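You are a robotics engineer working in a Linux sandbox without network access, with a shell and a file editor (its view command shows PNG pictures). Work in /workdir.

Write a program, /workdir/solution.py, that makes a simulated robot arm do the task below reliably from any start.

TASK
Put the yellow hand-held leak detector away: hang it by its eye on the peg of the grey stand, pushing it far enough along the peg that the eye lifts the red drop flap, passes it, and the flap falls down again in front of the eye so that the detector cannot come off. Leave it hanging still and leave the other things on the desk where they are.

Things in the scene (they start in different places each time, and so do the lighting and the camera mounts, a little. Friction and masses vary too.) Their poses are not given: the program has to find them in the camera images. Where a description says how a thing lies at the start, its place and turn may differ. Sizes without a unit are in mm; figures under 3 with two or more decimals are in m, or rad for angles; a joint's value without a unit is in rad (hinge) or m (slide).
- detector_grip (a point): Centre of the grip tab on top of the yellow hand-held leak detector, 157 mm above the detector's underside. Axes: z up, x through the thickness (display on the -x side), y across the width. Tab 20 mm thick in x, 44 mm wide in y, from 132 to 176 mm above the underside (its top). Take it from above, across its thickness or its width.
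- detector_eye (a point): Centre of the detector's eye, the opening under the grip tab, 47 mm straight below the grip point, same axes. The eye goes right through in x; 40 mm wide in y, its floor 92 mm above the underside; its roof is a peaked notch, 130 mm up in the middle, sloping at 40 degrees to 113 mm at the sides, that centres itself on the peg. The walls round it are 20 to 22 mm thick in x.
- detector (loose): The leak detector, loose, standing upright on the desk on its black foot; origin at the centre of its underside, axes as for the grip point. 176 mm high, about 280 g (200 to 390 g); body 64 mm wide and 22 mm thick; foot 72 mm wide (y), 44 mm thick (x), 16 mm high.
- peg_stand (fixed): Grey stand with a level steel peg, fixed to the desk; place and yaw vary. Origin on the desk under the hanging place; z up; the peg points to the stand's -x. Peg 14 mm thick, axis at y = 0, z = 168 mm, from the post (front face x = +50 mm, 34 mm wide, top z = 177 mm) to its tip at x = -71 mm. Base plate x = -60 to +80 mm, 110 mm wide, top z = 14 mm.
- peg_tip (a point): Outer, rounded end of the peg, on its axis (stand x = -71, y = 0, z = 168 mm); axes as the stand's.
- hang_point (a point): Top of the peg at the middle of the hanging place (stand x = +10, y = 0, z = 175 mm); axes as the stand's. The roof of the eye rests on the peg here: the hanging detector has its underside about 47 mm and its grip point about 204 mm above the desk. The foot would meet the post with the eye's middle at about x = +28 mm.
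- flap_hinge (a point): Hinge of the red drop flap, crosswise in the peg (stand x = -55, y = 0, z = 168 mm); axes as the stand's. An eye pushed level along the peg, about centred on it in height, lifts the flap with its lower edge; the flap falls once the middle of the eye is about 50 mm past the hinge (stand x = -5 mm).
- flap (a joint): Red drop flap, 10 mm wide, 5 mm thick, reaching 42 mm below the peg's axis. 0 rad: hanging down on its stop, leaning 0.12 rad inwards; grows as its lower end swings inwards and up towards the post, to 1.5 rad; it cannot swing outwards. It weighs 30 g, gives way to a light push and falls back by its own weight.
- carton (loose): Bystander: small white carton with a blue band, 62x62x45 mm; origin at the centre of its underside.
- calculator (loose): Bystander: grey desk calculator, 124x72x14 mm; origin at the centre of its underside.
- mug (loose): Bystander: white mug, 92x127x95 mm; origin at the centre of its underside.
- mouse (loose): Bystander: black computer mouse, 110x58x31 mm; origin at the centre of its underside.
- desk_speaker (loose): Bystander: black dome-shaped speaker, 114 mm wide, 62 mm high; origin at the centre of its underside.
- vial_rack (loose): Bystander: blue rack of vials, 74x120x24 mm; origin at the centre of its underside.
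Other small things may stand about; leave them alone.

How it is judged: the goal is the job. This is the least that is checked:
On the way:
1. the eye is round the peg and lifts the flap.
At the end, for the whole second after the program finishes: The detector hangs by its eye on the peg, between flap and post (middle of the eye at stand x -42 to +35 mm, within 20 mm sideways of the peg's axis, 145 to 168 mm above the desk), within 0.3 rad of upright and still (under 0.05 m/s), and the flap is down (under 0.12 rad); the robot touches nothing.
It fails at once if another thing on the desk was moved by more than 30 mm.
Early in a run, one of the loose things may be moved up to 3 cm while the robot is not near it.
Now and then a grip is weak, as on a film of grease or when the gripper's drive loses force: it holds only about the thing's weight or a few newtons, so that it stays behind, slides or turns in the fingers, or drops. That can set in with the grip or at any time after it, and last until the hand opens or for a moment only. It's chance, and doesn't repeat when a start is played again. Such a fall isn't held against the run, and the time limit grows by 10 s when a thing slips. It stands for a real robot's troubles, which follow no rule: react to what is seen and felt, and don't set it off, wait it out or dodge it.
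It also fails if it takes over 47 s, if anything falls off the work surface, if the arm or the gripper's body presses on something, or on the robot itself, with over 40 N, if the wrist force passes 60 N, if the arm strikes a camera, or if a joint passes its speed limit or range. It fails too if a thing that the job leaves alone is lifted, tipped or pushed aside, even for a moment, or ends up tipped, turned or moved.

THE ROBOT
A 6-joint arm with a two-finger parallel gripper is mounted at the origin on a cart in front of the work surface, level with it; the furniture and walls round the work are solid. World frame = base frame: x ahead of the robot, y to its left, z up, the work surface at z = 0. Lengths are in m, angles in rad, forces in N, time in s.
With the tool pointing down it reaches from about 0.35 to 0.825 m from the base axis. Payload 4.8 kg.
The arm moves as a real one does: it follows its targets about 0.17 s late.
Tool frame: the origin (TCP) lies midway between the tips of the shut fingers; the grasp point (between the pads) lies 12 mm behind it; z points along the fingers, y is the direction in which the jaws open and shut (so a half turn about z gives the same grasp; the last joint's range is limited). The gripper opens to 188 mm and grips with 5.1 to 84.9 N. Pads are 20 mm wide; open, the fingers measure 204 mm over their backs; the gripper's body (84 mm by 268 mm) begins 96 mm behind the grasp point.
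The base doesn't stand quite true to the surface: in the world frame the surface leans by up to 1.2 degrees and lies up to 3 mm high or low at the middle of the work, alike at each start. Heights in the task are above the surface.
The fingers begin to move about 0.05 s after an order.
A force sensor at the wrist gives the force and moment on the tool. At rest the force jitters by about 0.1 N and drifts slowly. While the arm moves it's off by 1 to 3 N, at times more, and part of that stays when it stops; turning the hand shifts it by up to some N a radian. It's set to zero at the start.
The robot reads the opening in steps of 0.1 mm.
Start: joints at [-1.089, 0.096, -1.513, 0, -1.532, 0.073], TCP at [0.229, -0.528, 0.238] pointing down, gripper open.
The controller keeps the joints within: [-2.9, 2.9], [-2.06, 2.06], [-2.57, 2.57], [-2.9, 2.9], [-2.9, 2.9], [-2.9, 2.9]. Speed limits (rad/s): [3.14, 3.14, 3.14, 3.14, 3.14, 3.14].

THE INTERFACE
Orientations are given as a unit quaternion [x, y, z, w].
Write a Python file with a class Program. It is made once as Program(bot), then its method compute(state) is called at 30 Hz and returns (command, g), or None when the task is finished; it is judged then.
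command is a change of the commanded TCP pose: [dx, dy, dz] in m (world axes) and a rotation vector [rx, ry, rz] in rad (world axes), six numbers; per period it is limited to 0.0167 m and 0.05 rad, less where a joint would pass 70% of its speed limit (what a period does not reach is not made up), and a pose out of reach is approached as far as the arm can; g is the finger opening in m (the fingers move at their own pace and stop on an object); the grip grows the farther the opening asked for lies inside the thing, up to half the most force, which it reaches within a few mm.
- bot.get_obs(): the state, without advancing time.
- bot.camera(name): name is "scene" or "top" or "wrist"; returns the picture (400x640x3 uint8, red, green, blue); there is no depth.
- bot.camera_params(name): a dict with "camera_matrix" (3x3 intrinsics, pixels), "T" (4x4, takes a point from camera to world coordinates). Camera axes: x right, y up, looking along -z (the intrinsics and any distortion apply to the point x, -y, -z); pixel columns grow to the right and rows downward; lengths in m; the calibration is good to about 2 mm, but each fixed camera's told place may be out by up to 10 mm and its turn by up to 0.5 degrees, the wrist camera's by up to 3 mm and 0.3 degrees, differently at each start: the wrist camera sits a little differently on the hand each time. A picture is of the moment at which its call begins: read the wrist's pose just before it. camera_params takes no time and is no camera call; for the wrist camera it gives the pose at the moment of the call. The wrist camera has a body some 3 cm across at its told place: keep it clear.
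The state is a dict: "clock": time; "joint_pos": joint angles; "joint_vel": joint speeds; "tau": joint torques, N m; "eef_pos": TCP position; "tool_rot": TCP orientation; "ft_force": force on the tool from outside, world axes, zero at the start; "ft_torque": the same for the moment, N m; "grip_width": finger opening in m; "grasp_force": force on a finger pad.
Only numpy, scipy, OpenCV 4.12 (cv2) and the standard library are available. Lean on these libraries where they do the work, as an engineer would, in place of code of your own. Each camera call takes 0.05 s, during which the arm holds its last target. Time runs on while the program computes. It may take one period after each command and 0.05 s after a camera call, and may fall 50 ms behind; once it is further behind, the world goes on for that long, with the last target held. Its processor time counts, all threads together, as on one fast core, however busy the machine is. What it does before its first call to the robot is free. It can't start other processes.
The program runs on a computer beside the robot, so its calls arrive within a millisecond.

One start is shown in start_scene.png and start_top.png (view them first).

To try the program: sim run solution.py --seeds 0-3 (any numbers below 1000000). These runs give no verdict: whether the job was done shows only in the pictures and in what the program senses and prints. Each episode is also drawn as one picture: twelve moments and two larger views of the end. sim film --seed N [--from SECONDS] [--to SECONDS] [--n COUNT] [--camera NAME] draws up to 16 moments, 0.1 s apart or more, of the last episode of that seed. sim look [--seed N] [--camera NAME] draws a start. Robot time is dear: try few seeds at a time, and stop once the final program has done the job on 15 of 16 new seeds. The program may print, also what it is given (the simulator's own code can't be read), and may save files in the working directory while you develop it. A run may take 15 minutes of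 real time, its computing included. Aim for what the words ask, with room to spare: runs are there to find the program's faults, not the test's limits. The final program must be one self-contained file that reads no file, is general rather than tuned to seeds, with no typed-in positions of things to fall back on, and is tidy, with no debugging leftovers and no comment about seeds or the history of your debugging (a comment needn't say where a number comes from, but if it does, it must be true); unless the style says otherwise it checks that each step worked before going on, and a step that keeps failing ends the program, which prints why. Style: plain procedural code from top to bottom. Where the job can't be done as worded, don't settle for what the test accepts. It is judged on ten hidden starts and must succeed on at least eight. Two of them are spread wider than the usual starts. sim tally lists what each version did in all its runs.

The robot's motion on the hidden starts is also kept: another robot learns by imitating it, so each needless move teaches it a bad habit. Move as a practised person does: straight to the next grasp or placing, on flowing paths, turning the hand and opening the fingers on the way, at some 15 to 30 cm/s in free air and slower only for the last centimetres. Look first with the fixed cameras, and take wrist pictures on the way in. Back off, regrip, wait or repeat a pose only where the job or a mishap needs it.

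View /workdir/start_scene.png

View /workdir/start_top.png

```bash
cd /workdir; ls -la; sim --help; sim run --help; sim look --help; sim film --help; nproc; python3 -V
```

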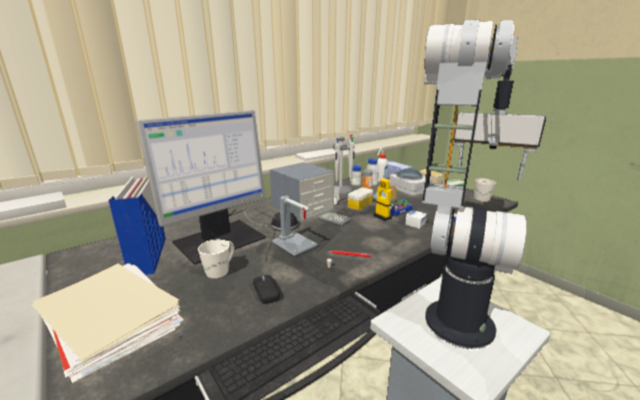

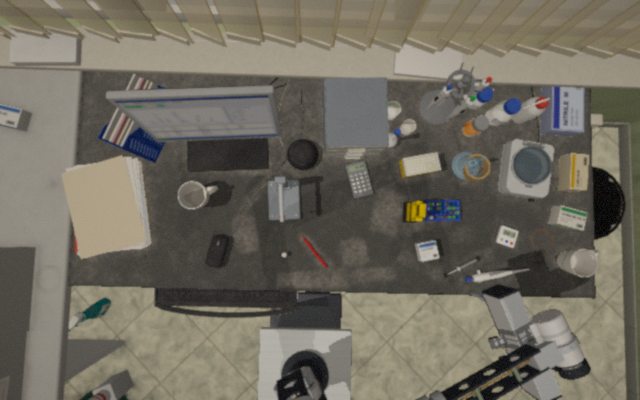

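```text
total 716
drwxr-xr-x  3 agent agent   4096 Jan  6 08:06 .
drwxr-xr-x 23 root  root    4096 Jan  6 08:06 ..
drwxr-xr-x  2 agent agent   4096 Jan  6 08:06 pics
-rw-r--r--  1 agent agent 327141 Jan  1  1970 start_scene.png
-rw-r--r--  1 agent agent 392218 Jan  1  1970 start_top.png
usage: sim [-h] {run,look,film,tally} ...

positional arguments:
  {run,look,film,tally}

options:
  -h, --help            show this help message and exit
usage: sim run [-h] [--seeds SEEDS] [--film] program

positional arguments:
  program

options:
  -h, --help     show this help message and exit
  --seeds SEEDS
  --film
usage: sim look [-h] [--seed SEED] [--camera CAMERA]

options:
  -h, --help       show this help message and exit
  --seed SEED
  --camera CAMERA
usage: sim film [-h] [--seed SEED] [--from START] [--to STOP] [--n N]
                [--camera CAMERA]

options:
  -h, --help       show this help message and exit
  --seed SEED
  --from START
  --to STOP
  --n N
  --camera CAMERA
4
Python 3.13.15
```

```bash
cd /workdir; cat > probe.py <<'E'
import numpy as np, cv2, pickle, os, time
class Program:
    def __init__(s,bot):
        d={'obs':bot.get_obs()}
        for n in ('scene','top','wrist'):
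            d[n]=(bot.camera(n),bot.camera_params(n))
        os.makedirs('data',exist_ok=True)
        pickle.dump(d,open('data/p_%d.pkl'%int(d['top'][0].astype(np.int64).sum()),'wb'))
        print(int(d['top'][0].astype(np.int64).sum()))
        np.set_printoptions(precision=4,suppress=True)
        print(d['obs'])
        for n in ('scene','top','wrist'): print(n,d[n][1])
    def compute(s,st): return None
E
time sim run probe.py --seeds 0; sim look --seed 1; sim look --seed 1 --camera wrist; ls pics data; python3 -c "import matplotlib"
```

```text
seed 0: ran (1.45 s)
  peaks (forces smoothed over 0.04 s; joint_speed as a share of its limit): {'wrist_N': 2.07, 'joint_speed': 0.01}
  printed:
    87056062
    {'clock': 0.0, 'joint_pos': array([-1.0877,  0.101 , -1.5193,  0.0045, -1.5286,  0.0734]), 'joint_vel': array([ 0.0022, -0.0076,  0.0071, -0.0011, -0.0026, -0.0002]), 'tau': array([ -0.132 , -22.9322,  19.2131,  -1.2349,  -0.313 ,   0.0071]), 'eef_pos': array([ 0.2302, -0.5255,  0.2323]), 'tool_rot': array([ 0.8361, -0.5486, -0.0021, -0.0037]), 'ft_force': array([0., 0., 0.]), 'ft_torque': array([-0.0001, -0.0008,  0.0005]), 'grasp_force': 0.0, 'grip_width': 0.188136}
    scene {'camera_matrix': array([[327.0644,   0.    , 312.6432],
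           [  0.    , 327.0644, 200.917 ],
           [  0.    ,   0.    ,   1.    ]]), 'T': array([[-0.6244,  0.2696, -0.7331, -0.3222],
           [-0.7806, -0.2498,  0.573 ,  0.6745],
           [-0.0286,  0.93  ,  0.3665,  0.5642],
           [ 0.    ,  0.    ,  0.    ,  1.    ]])}
    top {'camera_matrix': array([[403.6452,   0.    , 314.5749],
           [  0.    , 403.6452, 196.5349],
           [  0.    ,   0.    ,   1.    ]]), 'T': array([[-0.0002,  0.995 , -0.1002,  0.4809],
           [-1.    ,  0.0008,  0.0099,  0.0218],
           [ 0.01  ,  0.1002,  0.9949,  1.4318],
           [ 0.    ,  0.    ,  0.    ,  1.    ]])}
    wrist {'camera_matrix': array([[278.5918,   0.    , 313.0486],
           [  0.    , 278.5918, 197.9689],
           [  0.    ,   0.    ,   1.    ]]), 'T': array([[-0.9177,  0.388 ,  0.0856,  0.272 ],
           [-0.3973, -0.8934, -0.2097, -0.5856],
           [-0.0049, -0.2265,  0.974 ,  0.4336],
           [ 0.    ,  0.    ,  0.    ,  1.    ]])}
1 run
picture: /workdir/pics/look_1.png
picture: /workdir/pics/look_2.png
data:
p_87056062.pkl

pics:
look_1.png
look_2.png

real	0m4.393s
user	0m0.024s
sys	0m0.004s
Traceback (most recent call last):
  File "<string>", line 1, in <module>
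    import matplotlib
ModuleNotFoundError: No module named 'matplotlib'
```

View /workdir/pics/look_1.png

View /workdir/pics/look_2.png

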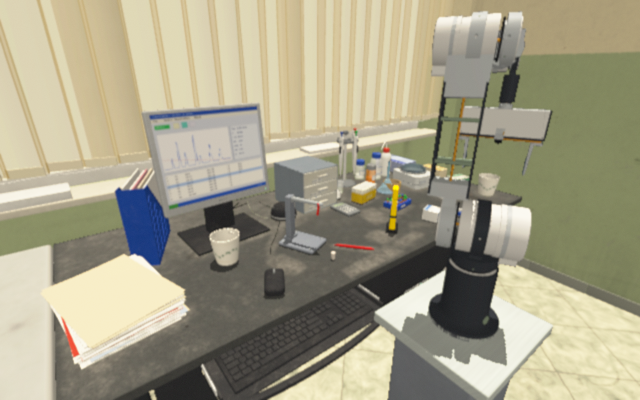

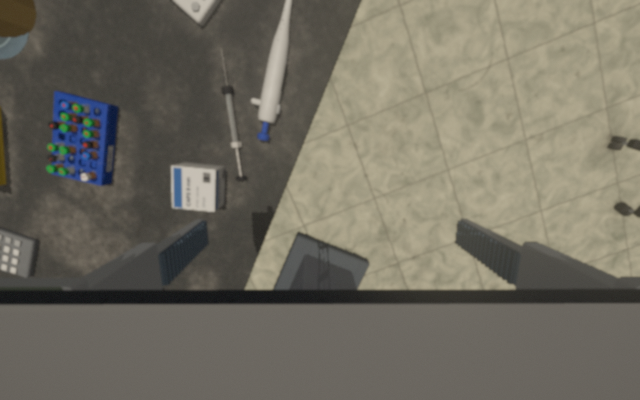

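```bash
cd /workdir; cat > probe.py <<'E'
import numpy as np, cv2, pickle, os, time
class Program:
    def __init__(s,bot):
        d={'obs':bot.get_obs()}
        for n in ('scene','top','wrist'):
            d[n]=(bot.camera(n),bot.camera_params(n))
        pickle.dump(d,open('data/p_%d.pkl'%int(d['top'][0].astype(np.int64).sum()),'wb'))
        print(int(d['top'][0].astype(np.int64).sum()))
    def compute(s,st): return None
E
sim run probe.py --seeds 0-11 > log.txt; cat log.txt | head -20; python3 - <<'E'
import re,os
t=open('log.txt').read()
for s,h in re.findall(r'seed (\d+):.*?printed:\s+(\d+)',t,re.S): os.rename(f'data/p_{h}.pkl',f'data/s{s}.pkl')
import pickle,cv2,numpy as np
T=[];S=[]
for s in range(12):
    d=pickle.load(open(f'data/s{s}.pkl','rb'))
    T.append(cv2.resize(d['top'][0][130:300,220:480],None,fx=2,fy=2,interpolation=cv2.INTER_CUBIC))
    S.append(cv2.resize(d['scene'][0][150:280,240:440],None,fx=2.6,fy=2.6,interpolation=cv2.INTER_CUBIC))
    print(d['top'][1]['T'][:3,3],d['scene'][1]['T'][:3,3],d['wrist'][1]['camera_matrix'][0],d['top'][1]['camera_matrix'][0])
for n,L in(('T',T),('S',S)):
    cv2.imwrite(f'pics/{n}.png',np.vstack([np.hstack(L[i:i+3]) for i in range(0,12,3)])[...,::-1])
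E
```

View /workdir/pics/T.png

View /workdir/pics/S.png

```text
seed 0: ran (1.45 s)
  peaks (forces smoothed over 0.04 s; joint_speed as a share of its limit): {'wrist_N': 2.07, 'joint_speed': 0.01}
  printed:
    87056062
seed 1: ran (1.45 s)
  peaks (forces smoothed over 0.04 s; joint_speed as a share of its limit): {'wrist_N': 2.07, 'joint_speed': 0.01}
  printed:
    84588430
seed 2: ran (1.45 s)
  peaks (forces smoothed over 0.04 s; joint_speed as a share of its limit): {'wrist_N': 2.07, 'joint_speed': 0.01}
  printed:
    86266740
seed 3: ran (1.45 s)
  peaks (forces smoothed over 0.04 s; joint_speed as a share of its limit): {'wrist_N': 2.07, 'joint_speed': 0.01}
  printed:
    85626651
seed 4: ran (1.45 s)
  peaks (forces smoothed over 0.04 s; joint_speed as a share of its limit): {'wrist_N': 2.07, 'joint_speed': 0.01}
  printed:
    85632387
[0.48090954 0.0217862  1.43179624] [-0.32215224  0.6745245   0.56417594] [278.59179886   0.         313.04859928] [403.64520753   0.         314.57487628]
[0.47584235 0.01253973 1.42414639] [-0.30423545  0.69406805  0.56308875] [278.59179886   0.         313.04859928] [403.64520753   0.         314.57487628]
[0.4651697  0.00338861 1.45742276] [-0.32816093  0.67748676  0.56869597] [278.59179886   0.         313.04859928] [403.64520753   0.         314.57487628]
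[0.48003348 0.00316142 1.45169836] [-0.31736835  0.69010558  0.57328782] [278.59179886   0.         313.04859928] [403.64520753   0.         314.57487628]
[0.47892205 0.01012169 1.41905771] [-0.31150931  0.69983085  0.5881778 ] [278.59179886   0.         313.04859928] [403.64520753   0.         314.57487628]
[0.45417768 0.00984817 1.44991235] [-0.31333437  0.70470878  0.56363862] [278.59179886   0.         313.04859928] [403.64520753   0.         314.57487628]
[ 0.46013649 -0.00784366  1.45390508] [-0.30382     0.70597885  0.5889378 ] [278.59179886   0.         313.04859928] [403.64520753   0.         314.57487628]
[0.47618744 0.01933184 1.42184921] [-0.33707574  0.68444639  0.55832527] [278.59179886   0.         313.04859928] [403.64520753   0.         314.57487628]
[0.45301843 0.01435654 1.44563987] [-0.33495687  0.69652779  0.58129285] [278.59179886   0.         313.04859928] [403.64520753   0.         314.57487628]
[0.45431408 0.00728902 1.44972705] [-0.32804181  0.7088598   0.56247689] [278.59179886   0.         313.04859928] [403.64520753   0.         314.57487628]
[0.46702146 0.0037844  1.45528666] [-0.33533771  0.69928603  0.56159467] [278.59179886   0.         313.04859928] [403.64520753   0.         314.57487628]
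[0.45327277 0.00806172 1.42344777] [-0.33581741  0.69948593  0.58164827] [278.59179886   0.         313.04859928] [403.64520753   0.         314.57487628]
```

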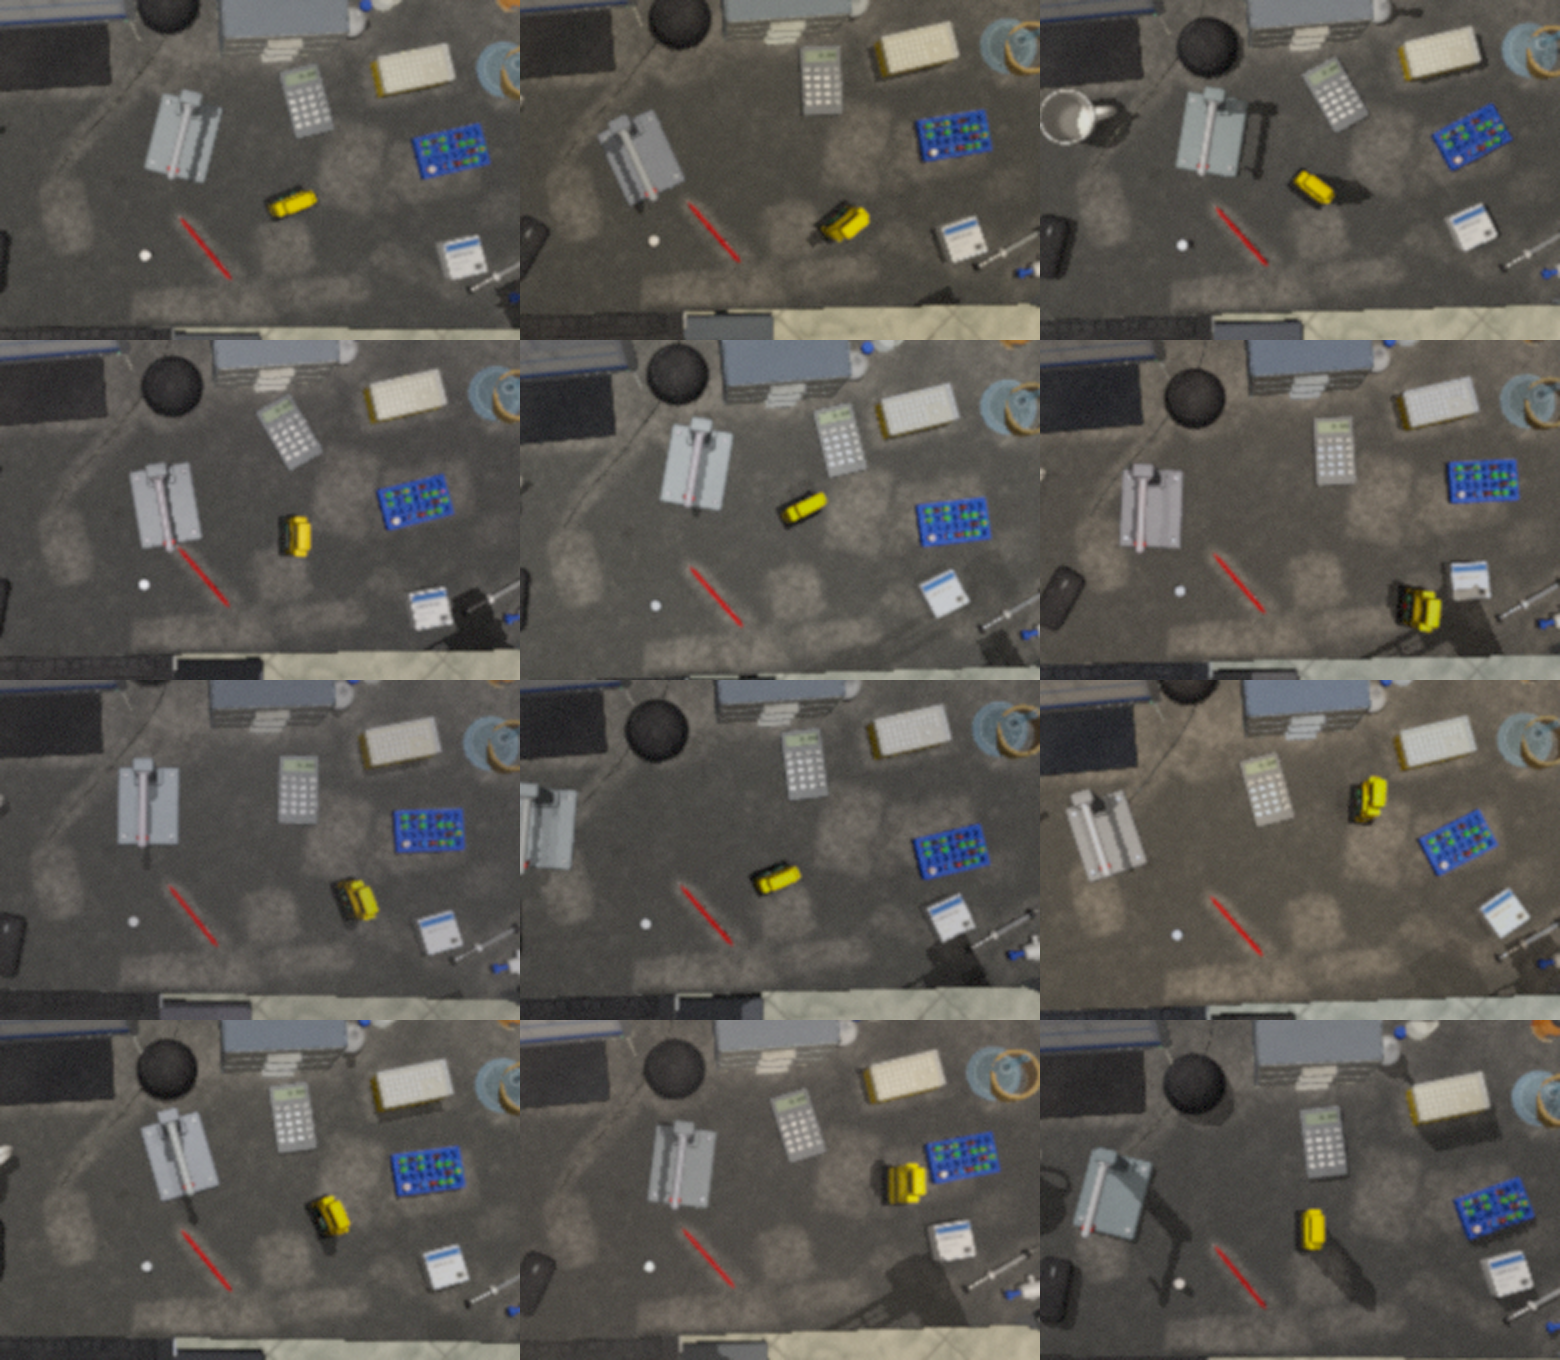

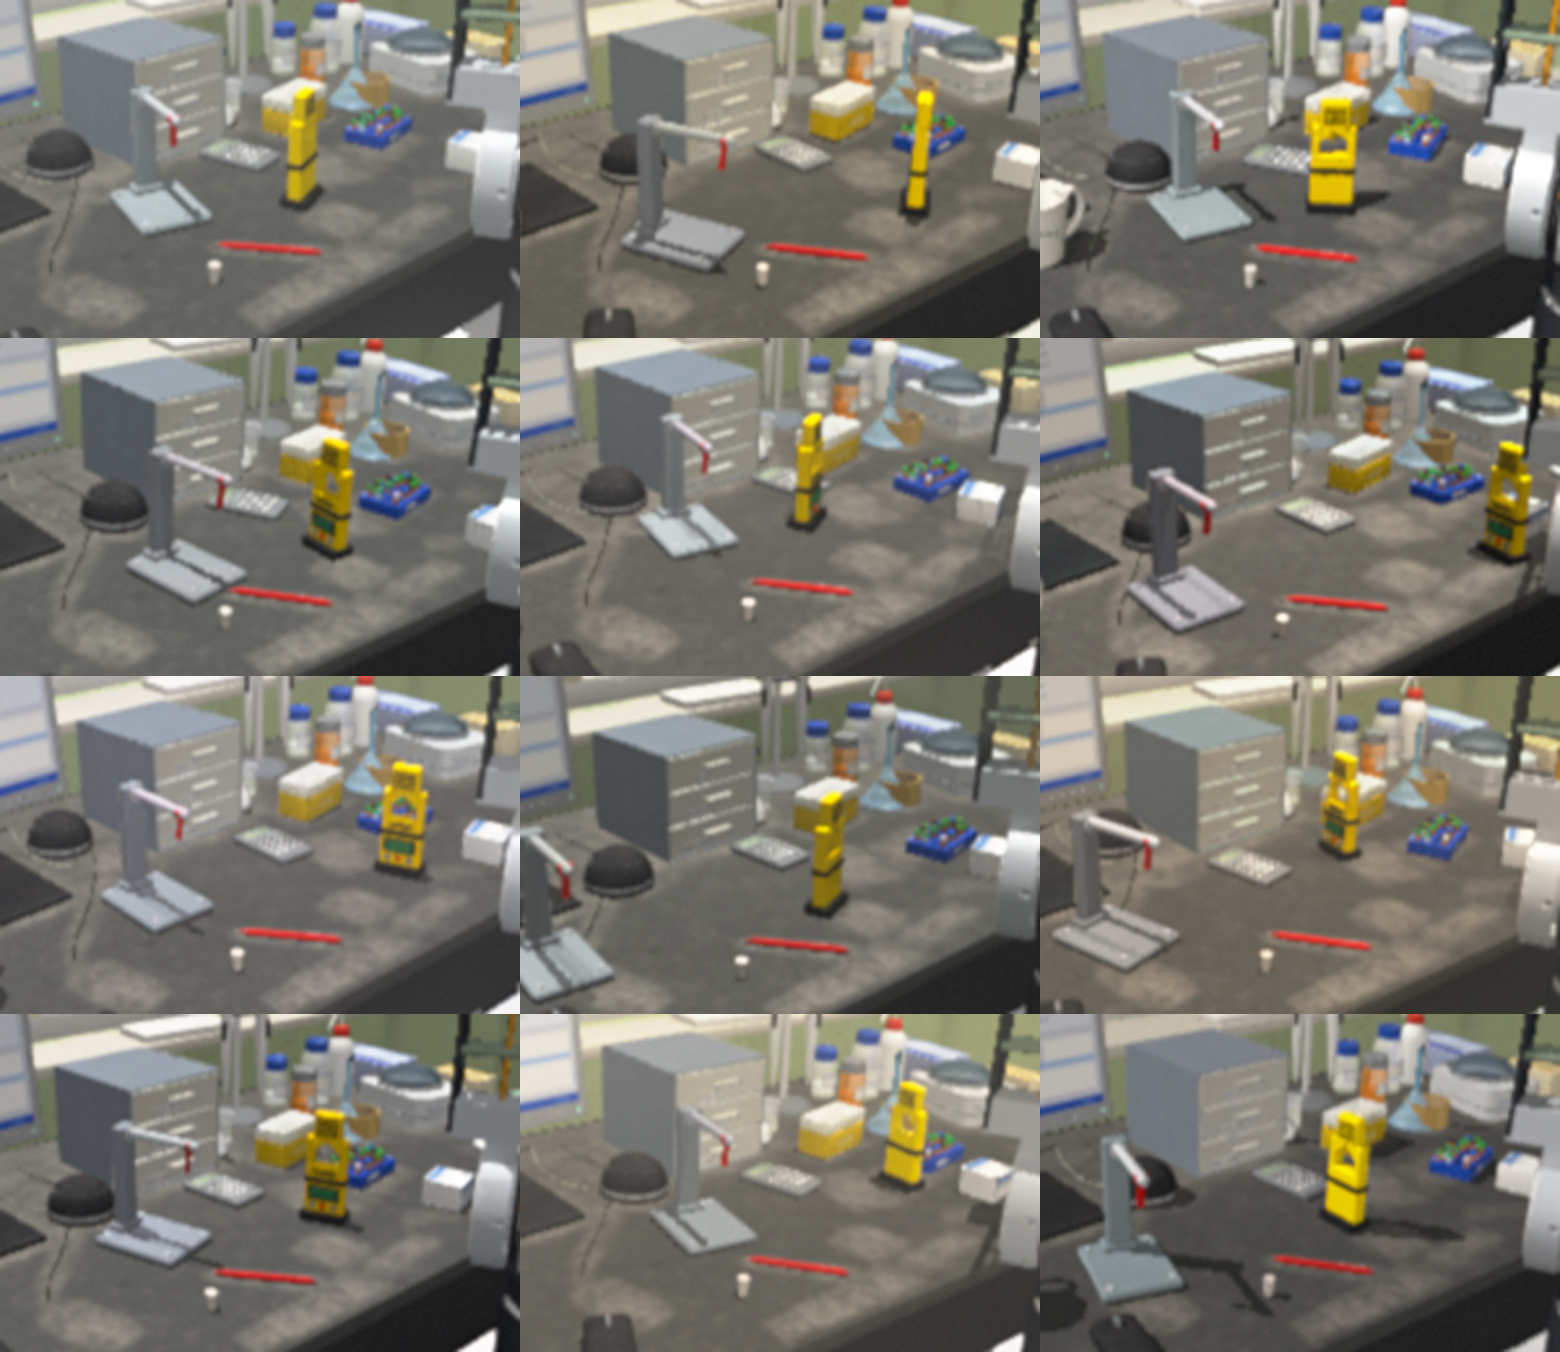

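```bash
cd /workdir; cat > dev.py <<'E'
import pickle,cv2,numpy as np
from scipy.spatial.transform import Rotation as R
np.set_printoptions(precision=4,suppress=True,linewidth=160)
def load(s): return pickle.load(open(f'data/s{s}.pkl','rb'))
def back(p,u,v,z):
    K,T=p['camera_matrix'],p['T']; d=T[:3,:3]@np.array([(u-K[0,2])/K[0,0],-(v-K[1,2])/K[1,1],-1]); return T[:3,3]+d*(z-T[2,3])/d[2]
E
python3 - <<'E'
from dev import *
for s in range(4):
    d=load(s);o=d['obs'];Rt=R.from_quat(o['tool_rot']).as_matrix();T=d['wrist'][1]['T']
    print(o['eef_pos'],Rt.T@(T[:3,3]-o['eef_pos']),(Rt.T@T[:3,:3]).ravel())
print(Rt)
d=load(0);p=d['top'][1]
print('det',back(p,220+296/2,130+204/2,.176),'tip',back(p,220+173/2,130+177/2,.168),'post',back(p,220+190/2,130+100/2,.177))
print('monitor',back(p,275,140,.1),back(p,275,95,.45))
E
```

```text
[ 0.2302 -0.5255  0.2323] [ 0.0702 -0.0152 -0.2018] [-0.0009  0.9757  0.2191  1.      0.0007  0.0011  0.001   0.2191 -0.9757]
[ 0.2302 -0.5255  0.2323] [ 0.0702 -0.0152 -0.2018] [-0.0009  0.9757  0.219   1.      0.0006  0.0011  0.001   0.219  -0.9757]
[ 0.2302 -0.5255  0.2323] [ 0.0702 -0.0152 -0.2018] [-0.0009  0.9757  0.219   1.      0.0007  0.0011  0.001   0.219  -0.9757]
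[ 0.2302 -0.5255  0.2323] [ 0.0702 -0.0152 -0.2018] [-0.0009  0.9757  0.219   1.      0.0007  0.0011  0.001   0.219  -0.9757]
[[ 0.3981 -0.9173  0.0005]
 [-0.9173 -0.3981  0.0085]
 [-0.0076 -0.0039 -1.    ]]
det [ 0.4969 -0.1565  0.176 ] tip [0.5391 0.0345 0.168 ] post [0.6595 0.0079 0.177 ]
monitor [0.8059 0.1414 0.1   ] [0.8355 0.1111 0.45  ]
```

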